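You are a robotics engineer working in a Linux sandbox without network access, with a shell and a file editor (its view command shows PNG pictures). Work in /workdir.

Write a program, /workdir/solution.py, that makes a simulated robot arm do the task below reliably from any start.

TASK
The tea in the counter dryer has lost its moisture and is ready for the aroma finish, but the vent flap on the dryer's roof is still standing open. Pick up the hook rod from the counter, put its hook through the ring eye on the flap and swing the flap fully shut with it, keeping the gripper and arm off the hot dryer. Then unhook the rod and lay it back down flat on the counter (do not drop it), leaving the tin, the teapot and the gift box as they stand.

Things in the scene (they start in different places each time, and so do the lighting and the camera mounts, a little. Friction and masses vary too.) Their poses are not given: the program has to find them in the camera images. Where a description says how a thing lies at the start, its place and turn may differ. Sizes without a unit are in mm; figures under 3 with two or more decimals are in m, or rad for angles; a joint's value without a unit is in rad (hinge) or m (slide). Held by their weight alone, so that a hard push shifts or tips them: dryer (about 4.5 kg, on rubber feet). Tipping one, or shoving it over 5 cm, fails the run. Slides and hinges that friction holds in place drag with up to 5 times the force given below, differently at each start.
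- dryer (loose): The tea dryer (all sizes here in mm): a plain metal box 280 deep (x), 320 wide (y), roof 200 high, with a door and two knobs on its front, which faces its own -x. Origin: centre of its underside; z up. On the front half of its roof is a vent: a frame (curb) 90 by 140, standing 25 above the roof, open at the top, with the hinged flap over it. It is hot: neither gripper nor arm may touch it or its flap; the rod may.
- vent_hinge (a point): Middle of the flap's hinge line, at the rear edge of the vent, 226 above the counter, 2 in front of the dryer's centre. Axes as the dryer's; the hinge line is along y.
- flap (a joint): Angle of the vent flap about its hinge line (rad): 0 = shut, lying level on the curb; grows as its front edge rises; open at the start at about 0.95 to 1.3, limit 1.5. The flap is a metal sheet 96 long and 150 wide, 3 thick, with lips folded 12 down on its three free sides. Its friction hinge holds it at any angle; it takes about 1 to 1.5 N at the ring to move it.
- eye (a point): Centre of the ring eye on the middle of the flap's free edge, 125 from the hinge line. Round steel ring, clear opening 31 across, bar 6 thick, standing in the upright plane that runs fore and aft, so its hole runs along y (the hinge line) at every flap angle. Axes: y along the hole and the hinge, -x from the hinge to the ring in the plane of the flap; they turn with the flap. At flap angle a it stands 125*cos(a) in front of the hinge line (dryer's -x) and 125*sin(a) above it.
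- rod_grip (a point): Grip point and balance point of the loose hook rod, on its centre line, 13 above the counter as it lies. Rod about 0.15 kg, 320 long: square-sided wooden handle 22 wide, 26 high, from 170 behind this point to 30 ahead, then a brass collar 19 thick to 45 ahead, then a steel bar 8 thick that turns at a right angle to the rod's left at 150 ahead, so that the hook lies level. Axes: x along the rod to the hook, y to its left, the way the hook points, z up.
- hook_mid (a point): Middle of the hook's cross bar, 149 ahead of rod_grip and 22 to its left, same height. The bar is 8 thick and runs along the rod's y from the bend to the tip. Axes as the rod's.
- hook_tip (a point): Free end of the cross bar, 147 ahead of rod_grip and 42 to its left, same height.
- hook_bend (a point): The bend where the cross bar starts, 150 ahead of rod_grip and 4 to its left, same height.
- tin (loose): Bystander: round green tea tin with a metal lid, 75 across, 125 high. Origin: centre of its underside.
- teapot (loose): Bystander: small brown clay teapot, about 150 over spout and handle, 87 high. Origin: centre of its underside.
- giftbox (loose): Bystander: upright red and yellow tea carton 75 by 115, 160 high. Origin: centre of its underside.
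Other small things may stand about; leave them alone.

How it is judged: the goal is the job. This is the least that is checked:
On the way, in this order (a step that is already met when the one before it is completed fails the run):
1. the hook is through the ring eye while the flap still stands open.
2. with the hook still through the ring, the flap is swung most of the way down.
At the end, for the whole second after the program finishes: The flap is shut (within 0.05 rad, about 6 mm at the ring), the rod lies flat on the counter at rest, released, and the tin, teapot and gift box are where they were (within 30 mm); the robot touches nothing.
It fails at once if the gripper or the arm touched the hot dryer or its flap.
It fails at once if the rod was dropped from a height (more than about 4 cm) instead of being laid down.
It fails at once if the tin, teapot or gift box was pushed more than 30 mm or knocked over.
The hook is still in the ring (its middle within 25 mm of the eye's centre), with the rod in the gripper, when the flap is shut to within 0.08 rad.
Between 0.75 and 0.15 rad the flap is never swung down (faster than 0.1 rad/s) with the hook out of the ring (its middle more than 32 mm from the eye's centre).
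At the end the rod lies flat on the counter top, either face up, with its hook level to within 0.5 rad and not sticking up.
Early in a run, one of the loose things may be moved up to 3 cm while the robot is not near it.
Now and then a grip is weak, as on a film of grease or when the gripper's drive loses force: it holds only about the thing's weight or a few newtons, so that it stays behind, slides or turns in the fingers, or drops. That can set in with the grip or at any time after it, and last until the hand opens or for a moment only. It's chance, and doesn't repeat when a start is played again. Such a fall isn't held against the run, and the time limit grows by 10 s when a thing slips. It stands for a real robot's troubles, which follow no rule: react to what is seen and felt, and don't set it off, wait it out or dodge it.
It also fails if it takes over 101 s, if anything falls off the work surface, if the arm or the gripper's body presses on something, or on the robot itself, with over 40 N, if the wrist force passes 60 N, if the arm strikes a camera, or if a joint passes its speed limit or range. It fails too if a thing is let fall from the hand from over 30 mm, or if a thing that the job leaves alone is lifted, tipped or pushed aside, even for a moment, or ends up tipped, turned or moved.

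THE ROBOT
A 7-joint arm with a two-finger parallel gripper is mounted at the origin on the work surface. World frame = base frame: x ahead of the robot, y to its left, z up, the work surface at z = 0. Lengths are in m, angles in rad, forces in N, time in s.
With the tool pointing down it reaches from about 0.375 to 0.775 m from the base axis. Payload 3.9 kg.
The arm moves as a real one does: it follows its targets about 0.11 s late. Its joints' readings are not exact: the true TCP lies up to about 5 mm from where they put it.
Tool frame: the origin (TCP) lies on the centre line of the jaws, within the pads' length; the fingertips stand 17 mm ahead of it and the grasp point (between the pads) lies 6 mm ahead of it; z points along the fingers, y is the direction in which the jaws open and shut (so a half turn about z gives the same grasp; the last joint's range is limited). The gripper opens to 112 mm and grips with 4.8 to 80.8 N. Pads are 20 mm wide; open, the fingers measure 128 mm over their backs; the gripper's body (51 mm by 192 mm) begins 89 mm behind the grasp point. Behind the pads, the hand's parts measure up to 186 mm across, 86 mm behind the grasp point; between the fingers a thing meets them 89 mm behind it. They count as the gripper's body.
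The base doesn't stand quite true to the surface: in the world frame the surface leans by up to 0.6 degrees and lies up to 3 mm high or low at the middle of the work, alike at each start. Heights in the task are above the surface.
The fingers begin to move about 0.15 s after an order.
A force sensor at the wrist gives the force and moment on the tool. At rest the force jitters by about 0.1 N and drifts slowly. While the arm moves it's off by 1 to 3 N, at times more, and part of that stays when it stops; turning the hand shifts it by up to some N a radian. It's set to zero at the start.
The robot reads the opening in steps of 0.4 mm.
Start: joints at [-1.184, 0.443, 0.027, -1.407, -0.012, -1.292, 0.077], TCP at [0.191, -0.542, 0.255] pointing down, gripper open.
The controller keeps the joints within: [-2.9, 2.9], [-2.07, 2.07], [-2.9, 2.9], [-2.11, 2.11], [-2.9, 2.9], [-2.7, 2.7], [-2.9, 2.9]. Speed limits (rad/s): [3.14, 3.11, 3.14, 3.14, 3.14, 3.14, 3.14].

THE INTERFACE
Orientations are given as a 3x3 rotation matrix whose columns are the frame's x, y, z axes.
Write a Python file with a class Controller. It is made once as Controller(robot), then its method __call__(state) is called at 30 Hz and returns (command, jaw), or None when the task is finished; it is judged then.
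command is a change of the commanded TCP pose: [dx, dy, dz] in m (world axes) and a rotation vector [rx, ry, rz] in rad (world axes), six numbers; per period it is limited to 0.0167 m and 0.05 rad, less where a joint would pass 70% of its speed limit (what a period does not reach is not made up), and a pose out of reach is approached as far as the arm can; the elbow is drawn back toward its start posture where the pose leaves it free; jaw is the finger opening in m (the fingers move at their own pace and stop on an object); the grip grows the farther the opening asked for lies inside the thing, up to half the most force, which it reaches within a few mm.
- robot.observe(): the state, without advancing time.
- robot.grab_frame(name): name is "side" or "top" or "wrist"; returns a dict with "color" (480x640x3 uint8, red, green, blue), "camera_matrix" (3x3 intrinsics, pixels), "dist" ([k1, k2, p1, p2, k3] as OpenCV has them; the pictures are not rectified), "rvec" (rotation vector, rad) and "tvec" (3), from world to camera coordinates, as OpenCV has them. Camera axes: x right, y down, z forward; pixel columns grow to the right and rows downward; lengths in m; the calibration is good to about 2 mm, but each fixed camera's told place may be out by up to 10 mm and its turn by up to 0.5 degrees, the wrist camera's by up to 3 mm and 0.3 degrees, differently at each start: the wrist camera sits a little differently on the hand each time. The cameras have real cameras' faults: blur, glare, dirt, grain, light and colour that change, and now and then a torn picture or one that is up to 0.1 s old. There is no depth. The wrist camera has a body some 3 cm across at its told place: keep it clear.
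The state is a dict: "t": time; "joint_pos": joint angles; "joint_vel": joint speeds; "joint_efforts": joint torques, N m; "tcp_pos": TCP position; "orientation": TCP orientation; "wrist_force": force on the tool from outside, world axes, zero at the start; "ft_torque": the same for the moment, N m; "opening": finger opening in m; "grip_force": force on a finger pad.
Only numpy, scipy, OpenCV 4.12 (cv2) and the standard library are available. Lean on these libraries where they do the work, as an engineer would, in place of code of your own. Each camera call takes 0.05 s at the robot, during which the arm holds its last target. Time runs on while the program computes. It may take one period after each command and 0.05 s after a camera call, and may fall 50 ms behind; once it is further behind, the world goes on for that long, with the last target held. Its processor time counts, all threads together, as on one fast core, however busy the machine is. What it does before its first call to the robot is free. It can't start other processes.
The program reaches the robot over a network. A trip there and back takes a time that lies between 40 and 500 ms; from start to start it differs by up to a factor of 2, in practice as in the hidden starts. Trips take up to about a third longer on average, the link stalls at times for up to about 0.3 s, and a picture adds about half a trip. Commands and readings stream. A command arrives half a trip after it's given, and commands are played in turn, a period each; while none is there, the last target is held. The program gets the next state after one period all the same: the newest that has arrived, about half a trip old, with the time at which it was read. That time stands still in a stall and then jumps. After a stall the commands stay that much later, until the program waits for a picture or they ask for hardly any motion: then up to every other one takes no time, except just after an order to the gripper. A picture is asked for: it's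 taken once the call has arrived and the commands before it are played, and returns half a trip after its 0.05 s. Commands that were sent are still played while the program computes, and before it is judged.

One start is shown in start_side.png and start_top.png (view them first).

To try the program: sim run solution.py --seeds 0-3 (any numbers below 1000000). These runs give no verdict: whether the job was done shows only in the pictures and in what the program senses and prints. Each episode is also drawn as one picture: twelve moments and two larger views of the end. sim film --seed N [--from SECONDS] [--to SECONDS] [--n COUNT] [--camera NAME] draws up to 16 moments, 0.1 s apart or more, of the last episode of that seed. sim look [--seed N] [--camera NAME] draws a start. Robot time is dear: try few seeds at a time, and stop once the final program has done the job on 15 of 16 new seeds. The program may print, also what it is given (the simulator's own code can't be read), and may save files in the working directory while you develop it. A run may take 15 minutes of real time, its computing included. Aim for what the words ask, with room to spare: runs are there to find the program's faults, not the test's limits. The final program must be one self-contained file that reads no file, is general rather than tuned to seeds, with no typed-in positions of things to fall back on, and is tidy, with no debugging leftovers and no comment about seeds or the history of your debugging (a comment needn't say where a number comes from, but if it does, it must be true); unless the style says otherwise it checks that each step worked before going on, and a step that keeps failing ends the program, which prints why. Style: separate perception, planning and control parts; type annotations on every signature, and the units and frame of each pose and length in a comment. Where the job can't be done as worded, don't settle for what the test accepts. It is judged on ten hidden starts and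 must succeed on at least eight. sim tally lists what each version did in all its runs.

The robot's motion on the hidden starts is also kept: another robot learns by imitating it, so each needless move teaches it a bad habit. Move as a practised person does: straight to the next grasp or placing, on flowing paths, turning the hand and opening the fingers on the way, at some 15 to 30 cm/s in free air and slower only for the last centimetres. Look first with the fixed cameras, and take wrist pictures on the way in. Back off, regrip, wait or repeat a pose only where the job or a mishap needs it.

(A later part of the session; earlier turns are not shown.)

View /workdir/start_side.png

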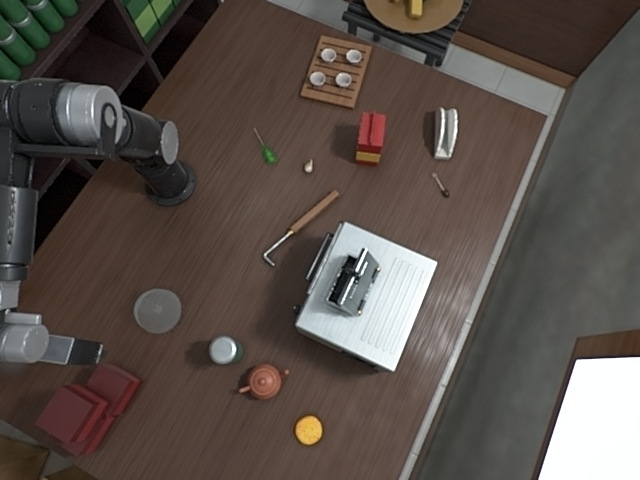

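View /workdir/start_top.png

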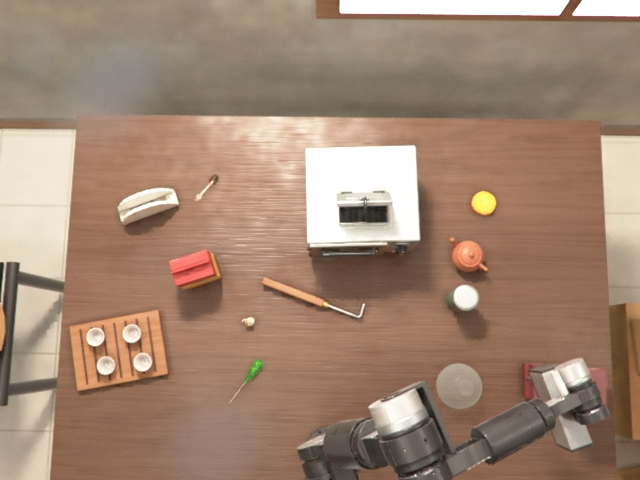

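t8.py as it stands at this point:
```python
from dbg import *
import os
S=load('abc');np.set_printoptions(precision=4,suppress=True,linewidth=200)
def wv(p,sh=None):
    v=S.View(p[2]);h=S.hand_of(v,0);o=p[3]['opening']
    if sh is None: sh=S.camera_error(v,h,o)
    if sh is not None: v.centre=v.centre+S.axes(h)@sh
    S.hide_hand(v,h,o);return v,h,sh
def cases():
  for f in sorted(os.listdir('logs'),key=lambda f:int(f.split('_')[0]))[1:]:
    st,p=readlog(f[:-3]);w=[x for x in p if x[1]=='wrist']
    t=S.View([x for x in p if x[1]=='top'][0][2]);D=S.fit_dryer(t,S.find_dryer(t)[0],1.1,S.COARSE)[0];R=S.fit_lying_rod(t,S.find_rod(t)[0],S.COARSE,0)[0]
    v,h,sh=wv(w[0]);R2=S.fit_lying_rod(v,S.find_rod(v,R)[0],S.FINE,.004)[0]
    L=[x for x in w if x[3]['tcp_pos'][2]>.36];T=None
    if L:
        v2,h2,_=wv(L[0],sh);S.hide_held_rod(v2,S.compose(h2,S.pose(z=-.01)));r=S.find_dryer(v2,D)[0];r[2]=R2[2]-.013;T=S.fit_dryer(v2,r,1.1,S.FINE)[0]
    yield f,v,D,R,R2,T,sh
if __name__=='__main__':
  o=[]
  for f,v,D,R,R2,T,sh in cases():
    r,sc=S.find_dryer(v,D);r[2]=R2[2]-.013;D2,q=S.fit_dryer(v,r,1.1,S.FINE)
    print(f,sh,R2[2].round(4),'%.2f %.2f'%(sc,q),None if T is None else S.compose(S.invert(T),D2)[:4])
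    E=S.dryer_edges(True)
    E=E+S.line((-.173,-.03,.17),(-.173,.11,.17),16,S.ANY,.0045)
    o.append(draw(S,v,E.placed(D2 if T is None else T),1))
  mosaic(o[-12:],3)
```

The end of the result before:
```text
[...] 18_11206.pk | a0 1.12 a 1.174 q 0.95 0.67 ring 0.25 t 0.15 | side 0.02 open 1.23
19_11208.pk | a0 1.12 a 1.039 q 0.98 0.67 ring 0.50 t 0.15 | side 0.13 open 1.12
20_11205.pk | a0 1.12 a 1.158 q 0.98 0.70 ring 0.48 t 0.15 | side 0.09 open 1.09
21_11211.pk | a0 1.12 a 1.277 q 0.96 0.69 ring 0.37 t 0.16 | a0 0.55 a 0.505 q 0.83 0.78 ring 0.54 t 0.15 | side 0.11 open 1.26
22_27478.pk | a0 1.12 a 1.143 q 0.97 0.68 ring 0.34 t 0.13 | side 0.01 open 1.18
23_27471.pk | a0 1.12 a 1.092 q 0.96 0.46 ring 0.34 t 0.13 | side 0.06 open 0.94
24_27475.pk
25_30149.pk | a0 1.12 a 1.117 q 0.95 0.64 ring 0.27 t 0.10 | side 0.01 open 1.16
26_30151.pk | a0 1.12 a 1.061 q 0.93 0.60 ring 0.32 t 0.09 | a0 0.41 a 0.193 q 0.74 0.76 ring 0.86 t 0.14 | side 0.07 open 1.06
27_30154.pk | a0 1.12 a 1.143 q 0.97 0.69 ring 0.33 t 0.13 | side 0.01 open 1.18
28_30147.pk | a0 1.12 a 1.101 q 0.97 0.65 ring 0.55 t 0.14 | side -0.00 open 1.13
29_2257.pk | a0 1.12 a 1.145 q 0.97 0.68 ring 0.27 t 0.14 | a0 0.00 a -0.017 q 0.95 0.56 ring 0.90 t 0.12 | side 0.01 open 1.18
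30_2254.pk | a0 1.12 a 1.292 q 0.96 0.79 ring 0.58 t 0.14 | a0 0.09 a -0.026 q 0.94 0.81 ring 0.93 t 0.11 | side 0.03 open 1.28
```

```bash
cd /workdir && cat > t18.py <<'E'
from t8 import *
o=[]
for f,A in (('15_5768',(1.0,1.424)),('16_5769',(1.043,1.433)),('23_27471',(.962,1.092))):
    st,p=readlog(f);w=[x for x in p if x[1]=='wrist'];sh=wv(w[0])[2]
    t=S.View([x for x in p if x[1]=='top'][0][2]);D=S.fit_dryer(t,S.find_dryer(t)[0],1.1,S.COARSE)[0];D[2]={'1':-.0035,'2':.0035}[f[0]] if f[:2]!='16' else -.001
    x=[x for x in w if .02<x[3]['opening']<.024 and x[3]['tcp_pos'][2]>.24][0]
    v,h,_=wv(x,sh);S.hide_held_rod(v,S.compose(h,S.pose(z=-.01)));D,q=S.fit_dryer(v,S.find_dryer(v,D)[0],1.1,S.FINE)
    print(q,[round(S.support(v,S.FLAP_EDGES.placed(S.flap_frame(a)).placed(D),4),2) for a in np.arange(.8,1.46,.03)])
    for a in A:
        d,a,q=S.fit_flap(v,D,(a-.01,a+.01),S.FINE[1:]);print(a,q,d-D);o.append(draw(S,v,(S.FLAP_EDGES.placed(S.flap_frame(a))+S.dryer_edges(True)).placed(d),2)[:500,:900])
mosaic(o,2)
E
python3 t18.py
```

View /workdir/m.png

```text
0.9312245426972923 [0.16, 0.33, 0.39, 0.29, 0.28, 0.33, 0.53, 0.56, 0.24, 0.33, 0.37, 0.32, 0.22, 0.21, 0.38, 0.51, 0.33, 0.25, 0.18, 0.15, 0.4, 0.63]
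1.002249464522758 0.531414741258758 [-0.0003 -0.0004  0.0002 -0.0046  0.      0.    ]
1.4277849099722684 0.5532792059168788 [-0.0003 -0.0003  0.0001 -0.0044  0.      0.    ]
0.9033147130825607 [0.17, 0.2, 0.28, 0.36, 0.34, 0.23, 0.3, 0.44, 0.5, 0.32, 0.32, 0.34, 0.25, 0.21, 0.25, 0.41, 0.47, 0.26, 0.15, 0.23, 0.48, 0.6]
1.042449425600906 0.44878904073197284 [-0.0004  0.     -0.0003 -0.0042  0.      0.    ]
1.4329840350065999 0.5273194112474519 [-0.0003  0.0004 -0.0006 -0.0029  0.      0.    ]
0.8772520943151372 [0.45, 0.42, 0.32, 0.32, 0.41, 0.63, 0.57, 0.27, 0.34, 0.6, 0.51, 0.22, 0.32, 0.55, 0.46, 0.32, 0.16, 0.07, 0.27, 0.59, 0.31, 0.12]
0.9625223202845411 0.6123920097677051 [-0.0004  0.0002 -0.0007 -0.0008  0.      0.    ]
1.0855853712270518 0.5280478989485671 [-0.0005  0.0001 -0.0006 -0.0018  0.      0.    ]
```

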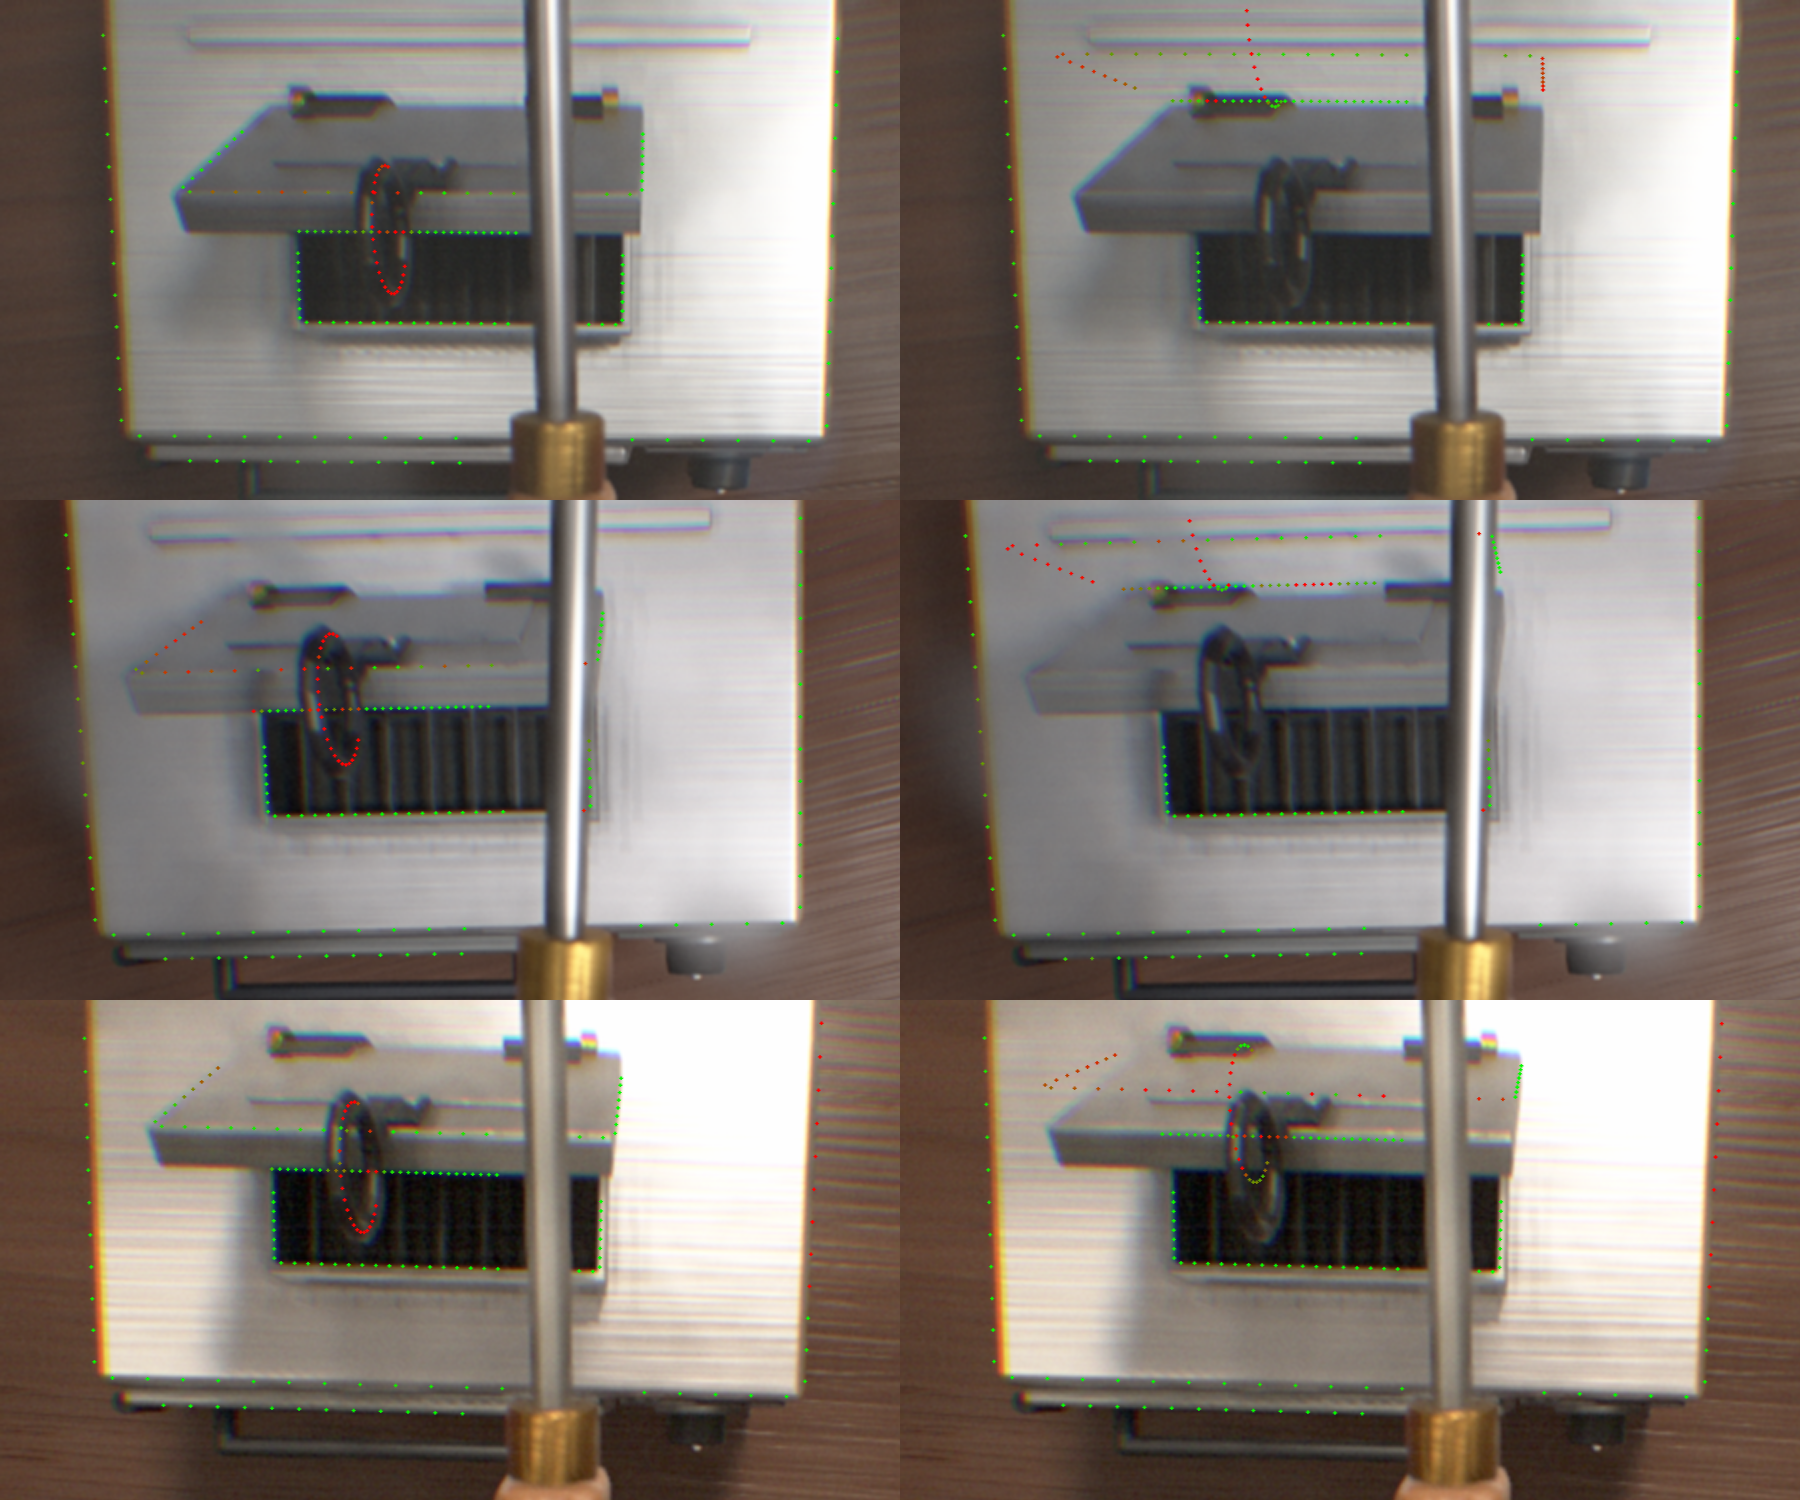

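```bash
cd /workdir && cat > t19.py <<'E'
from t8 import *
from scipy.ndimage import maximum_filter1d
C=[]
for f in sorted(os.listdir('logs'),key=lambda f:int(f.split('_')[0]))[1:]:
    st,p=readlog(f[:-3]);w=[x for x in p if x[1]=='wrist'];sh=wv(w[0])[2]
    t=S.View([x for x in p if x[1]=='top'][0][2]);D=S.fit_dryer(t,S.find_dryer(t)[0],1.1,S.COARSE)[0];D[2]=S.fit_lying_rod(wv(w[0])[0],S.find_rod(wv(w[0])[0],S.find_rod(t)[0])[0],S.FINE,.004)[0][2]-.013;k=0
    if f.split('_')[0] in '5 8 11 17 22 27 26 10'.split() and f[:2] not in('17','26'): continue
    for x in w:
        if not(.02<x[3]['opening']<.024 and x[3]['tcp_pos'][2]>.24) or f[:2]=='1_' and k: continue
        v,h,_=wv(x,sh);S.hide_held_rod(v,S.compose(h,S.pose(z=-.01)));a0=1.12 if not k else np.arcsin(np.clip((x[3]['tcp_pos'][2]-.314)/.125,-.1,1));k+=1
        D,q=S.fit_dryer(v,S.find_dryer(v,D)[0],a0,S.FINE);A=np.arange(max(a0-.33,0),a0+.33,.015)
        sc=np.array([S.support(v,S.FLAP_EDGES.placed(S.flap_frame(a)).placed(D),4) for a in A]);pk=np.flatnonzero(sc==maximum_filter1d(sc,7));o=f
        for a in A[pk[np.argsort(-sc[pk])[:4]]]:
            d,a,q=S.fit_flap(v,D,(a-.001,a+.001),S.FINE[1:]);F=S.compose(d,S.pose(*S.HINGE));E=S.FLAP_EDGES.placed(S.flap_frame(a)).placed(d)
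            I=v.colours(v.project(E.points[:30])[None]+np.array([[[0,-4]],[[0,4]]])).mean(2);c=np.median((I[0]-I[1])/(I[0]+I[1]))
            s=S.match(v,E,2.)[2]
            o+=' | %.2f q%.2f c%.2f L%.1f R%.1f r%.1f'%(a,q,c,s[30:38].mean(),s[58:66].mean(),s[66:].mean())
        print(o)
E
python3 t19.py
```

```text
1_13798.pk | 1.13 q0.57 c0.20 L0.9 R0.3 r0.3 | 1.31 q0.31 c0.01 L0.6 R0.2 r0.1 | 1.42 q0.35 c0.02 L0.2 R0.0 r0.1 | 0.99 q0.32 c-0.02 L0.6 R0.9 r0.0
2_13795.pk | 1.12 q0.64 c0.41 L0.4 R0.4 r0.3 | 0.98 q0.40 c0.10 L0.3 R0.7 r0.0 | 1.45 q0.34 c0.04 L0.1 R0.1 r0.0 | 1.29 q0.24 c-0.03 L0.2 R0.3 r0.1
3_13797.pk | 1.29 q0.77 c0.57 L0.9 R0.9 r0.7 | 1.46 q0.59 c0.24 L0.0 R0.2 r0.2 | 1.15 q0.36 c-0.01 L0.4 R0.7 r0.2 | 1.03 q0.23 c0.04 L0.3 R0.7 r0.1
4_17889.pk | 1.23 q0.65 c0.59 L0.6 R0.1 r0.5 | 1.44 q0.41 c0.05 L0.0 R0.2 r0.1 | 1.09 q0.31 c0.07 L0.4 R0.3 r0.1 | 1.01 q0.26 c0.13 L0.2 R0.3 r0.0
6_17892.pk | 1.26 q0.77 c0.52 L1.0 R0.9 r0.6 | 1.43 q0.65 c0.20 L0.3 R0.1 r0.2 | 1.12 q0.32 c-0.04 L0.3 R0.5 r0.1 | 0.99 q0.28 c0.00 L0.4 R0.9 r0.1
9_24557.pk | 1.06 q0.61 c0.56 L0.6 R0.2 r0.3 | 1.29 q0.47 c0.11 L0.0 R0.3 r0.2 | 1.43 q0.45 c0.04 L0.0 R0.0 r0.1 | 0.92 q0.30 c-0.02 L0.2 R0.6 r0.2
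13_29979.pk | 0.97 q0.66 c0.35 L0.8 R0.7 r0.3 | 1.43 q0.47 c0.06 L0.2 R0.1 r0.1 | 1.22 q0.34 c0.12 L0.3 R0.2 r0.1 | 0.82 q0.31 c0.04 L0.2 R0.9 r0.0
14_29972.pk | 0.97 q0.53 c0.30 L0.4 R0.9 r0.2 | 1.43 q0.45 c0.10 L0.0 R0.1 r0.1 | 1.22 q0.39 c0.12 L0.1 R0.7 r0.1 | 1.09 q0.38 c0.12 L0.1 R1.0 r0.1
15_5768.pk | 1.45 q0.46 c0.06 L0.2 R0.1 r0.1 | 1.00 q0.53 c0.29 L0.9 R1.0 r0.0 | 1.24 q0.41 c0.10 L0.2 R1.0 r0.1 | 0.86 q0.36 c-0.01 L0.0 R1.0 r0.3
15_5768.pk | 0.16 q0.72 c0.06 L0.0 R0.0 r0.7 | 0.02 q0.37 c0.21 L0.0 R0.0 r0.1 | 0.51 q0.08 c0.00 L0.0 R0.0 r0.1
16_5769.pk | 1.43 q0.54 c0.14 L0.0 R1.0 r0.1 | 1.04 q0.45 c0.40 L0.2 R0.9 r0.0 | 1.28 q0.42 c0.13 L0.0 R0.9 r0.1 | 0.90 q0.33 c0.01 L0.0 R0.9 r0.3
17_5771.pk | 0.97 q0.53 c0.33 L0.4 R1.0 r0.2 | 1.22 q0.42 c0.12 L0.1 R0.7 r0.1 | 1.43 q0.42 c0.11 L0.0 R0.1 r0.0 | 1.09 q0.40 c0.12 L0.1 R1.0 r0.1
17_5771.pk | 0.72 q0.57 c0.27 L0.5 R1.0 r0.5 | 0.84 q0.40 c0.18 L0.0 R0.7 r0.1 | 0.57 q0.33 c0.18 L0.1 R1.0 r0.1 | 1.02 q0.24 c0.03 L0.0 R0.0 r0.1
18_11206.pk | 1.18 q0.63 c0.41 L1.0 R1.0 r0.1 | 1.29 q0.46 c0.13 L0.0 R0.7 r0.2 | 1.40 q0.48 c0.25 L0.0 R0.1 r0.1 | 1.03 q0.36 c0.06 L0.6 R0.6 r0.1
19_11208.pk | 1.04 q0.68 c0.33 L0.9 R0.5 r0.5 | 1.43 q0.53 c0.11 L0.5 R0.0 r0.1 | 1.27 q0.47 c0.10 L0.8 R0.7 r0.1 | 1.14 q0.44 c0.10 L0.7 R0.1 r0.3
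20_11205.pk | 1.15 q0.70 c0.48 L0.9 R0.9 r0.4 | 1.40 q0.43 c0.17 L0.0 R0.0 r0.1 | 1.27 q0.55 c0.14 L0.0 R1.0 r0.2 | 1.02 q0.36 c-0.08 L0.6 R0.9 r0.1
21_11211.pk | 1.28 q0.68 c0.27 L0.6 R0.0 r0.3 | 1.43 q0.41 c0.04 L0.2 R0.0 r0.1 | 1.14 q0.35 c0.05 L0.2 R0.0 r0.2 | 0.96 q0.29 c0.09 L0.3 R0.0 r0.0
21_11211.pk | 0.49 q0.65 c0.78 L0.0 R0.0 r0.3 | 0.83 q0.46 c0.12 L0.0 R0.0 r0.2 | 0.32 q0.33 c-0.26 L0.0 R0.0 r0.2 | 0.73 q0.24 c0.01 L0.0 R0.0 r0.2
23_27471.pk | 0.96 q0.61 c0.65 L0.6 R1.0 r0.1 | 1.08 q0.53 c0.20 L0.2 R1.0 r0.4 | 1.38 q0.49 c0.13 L0.0 R0.0 r0.2 | 1.20 q0.53 c0.10 L0.1 R0.8 r0.0
25_30149.pk | 1.11 q0.61 c0.55 L0.8 R0.7 r0.0 | 1.41 q0.64 c0.09 L0.4 R0.1 r0.1 | 1.23 q0.60 c0.10 L0.4 R0.8 r0.2 | 0.97 q0.50 c0.29 L0.4 R0.7 r0.1
26_30151.pk | 1.06 q0.60 c0.58 L0.4 R0.3 r0.3 | 1.28 q0.51 c0.12 L0.0 R0.5 r0.2 | 1.39 q0.42 c0.04 L0.0 R0.0 r0.0 | 0.92 q0.29 c0.04 L0.2 R0.6 r0.1
26_30151.pk | 0.19 q0.75 c0.06 L0.4 R0.4 r0.9 | 0.37 q0.34 c0.03 L0.0 R0.3 r0.1 | 0.68 q0.25 c-0.00 L0.0 R0.0 r0.0 | 0.54 q0.20 c-0.00 L0.0 R0.0 r0.0
28_30147.pk | 1.10 q0.65 c0.21 L0.9 R0.4 r0.6 | 1.41 q0.53 c0.17 L0.0 R0.1 r0.1 | 1.28 q0.31 c0.05 L0.0 R0.4 r0.1 | 1.22 q0.26 c-0.01 L0.0 R0.2 r0.2
29_2257.pk | 1.14 q0.71 c0.55 L0.9 R1.0 r0.3 | 1.26 q0.60 c0.15 L0.1 R0.9 r0.1 | 1.40 q0.58 c0.09 L0.0 R0.0 r0.2 | 1.00 q0.32 c-0.08 L0.5 R0.9 r0.1
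29_2257.pk | 0.14 q0.43 c0.30 L0.0 R0.0 r0.2 | -0.02 q0.31 c0.13 L0.0 R0.0 r0.1 | 0.33 q0.03 c0.00 L0.0 R0.0 r0.0
30_2254.pk | 1.29 q0.79 c0.57 L0.9 R0.6 r0.5 | 1.45 q0.51 c0.08 L0.0 R0.1 r0.2 | 1.15 q0.35 c0.01 L0.6 R0.4 r0.2 | 1.00 q0.34 c0.13 L0.2 R0.8 r0.1
30_2254.pk | -0.04 q0.81 c0.15 L0.1 R0.0 r0.9 | 0.25 q0.12 c-0.03 L0.0 R0.0 r0.2 | 0.39 q0.08 c-0.01 L0.0 R0.0 r0.0
```

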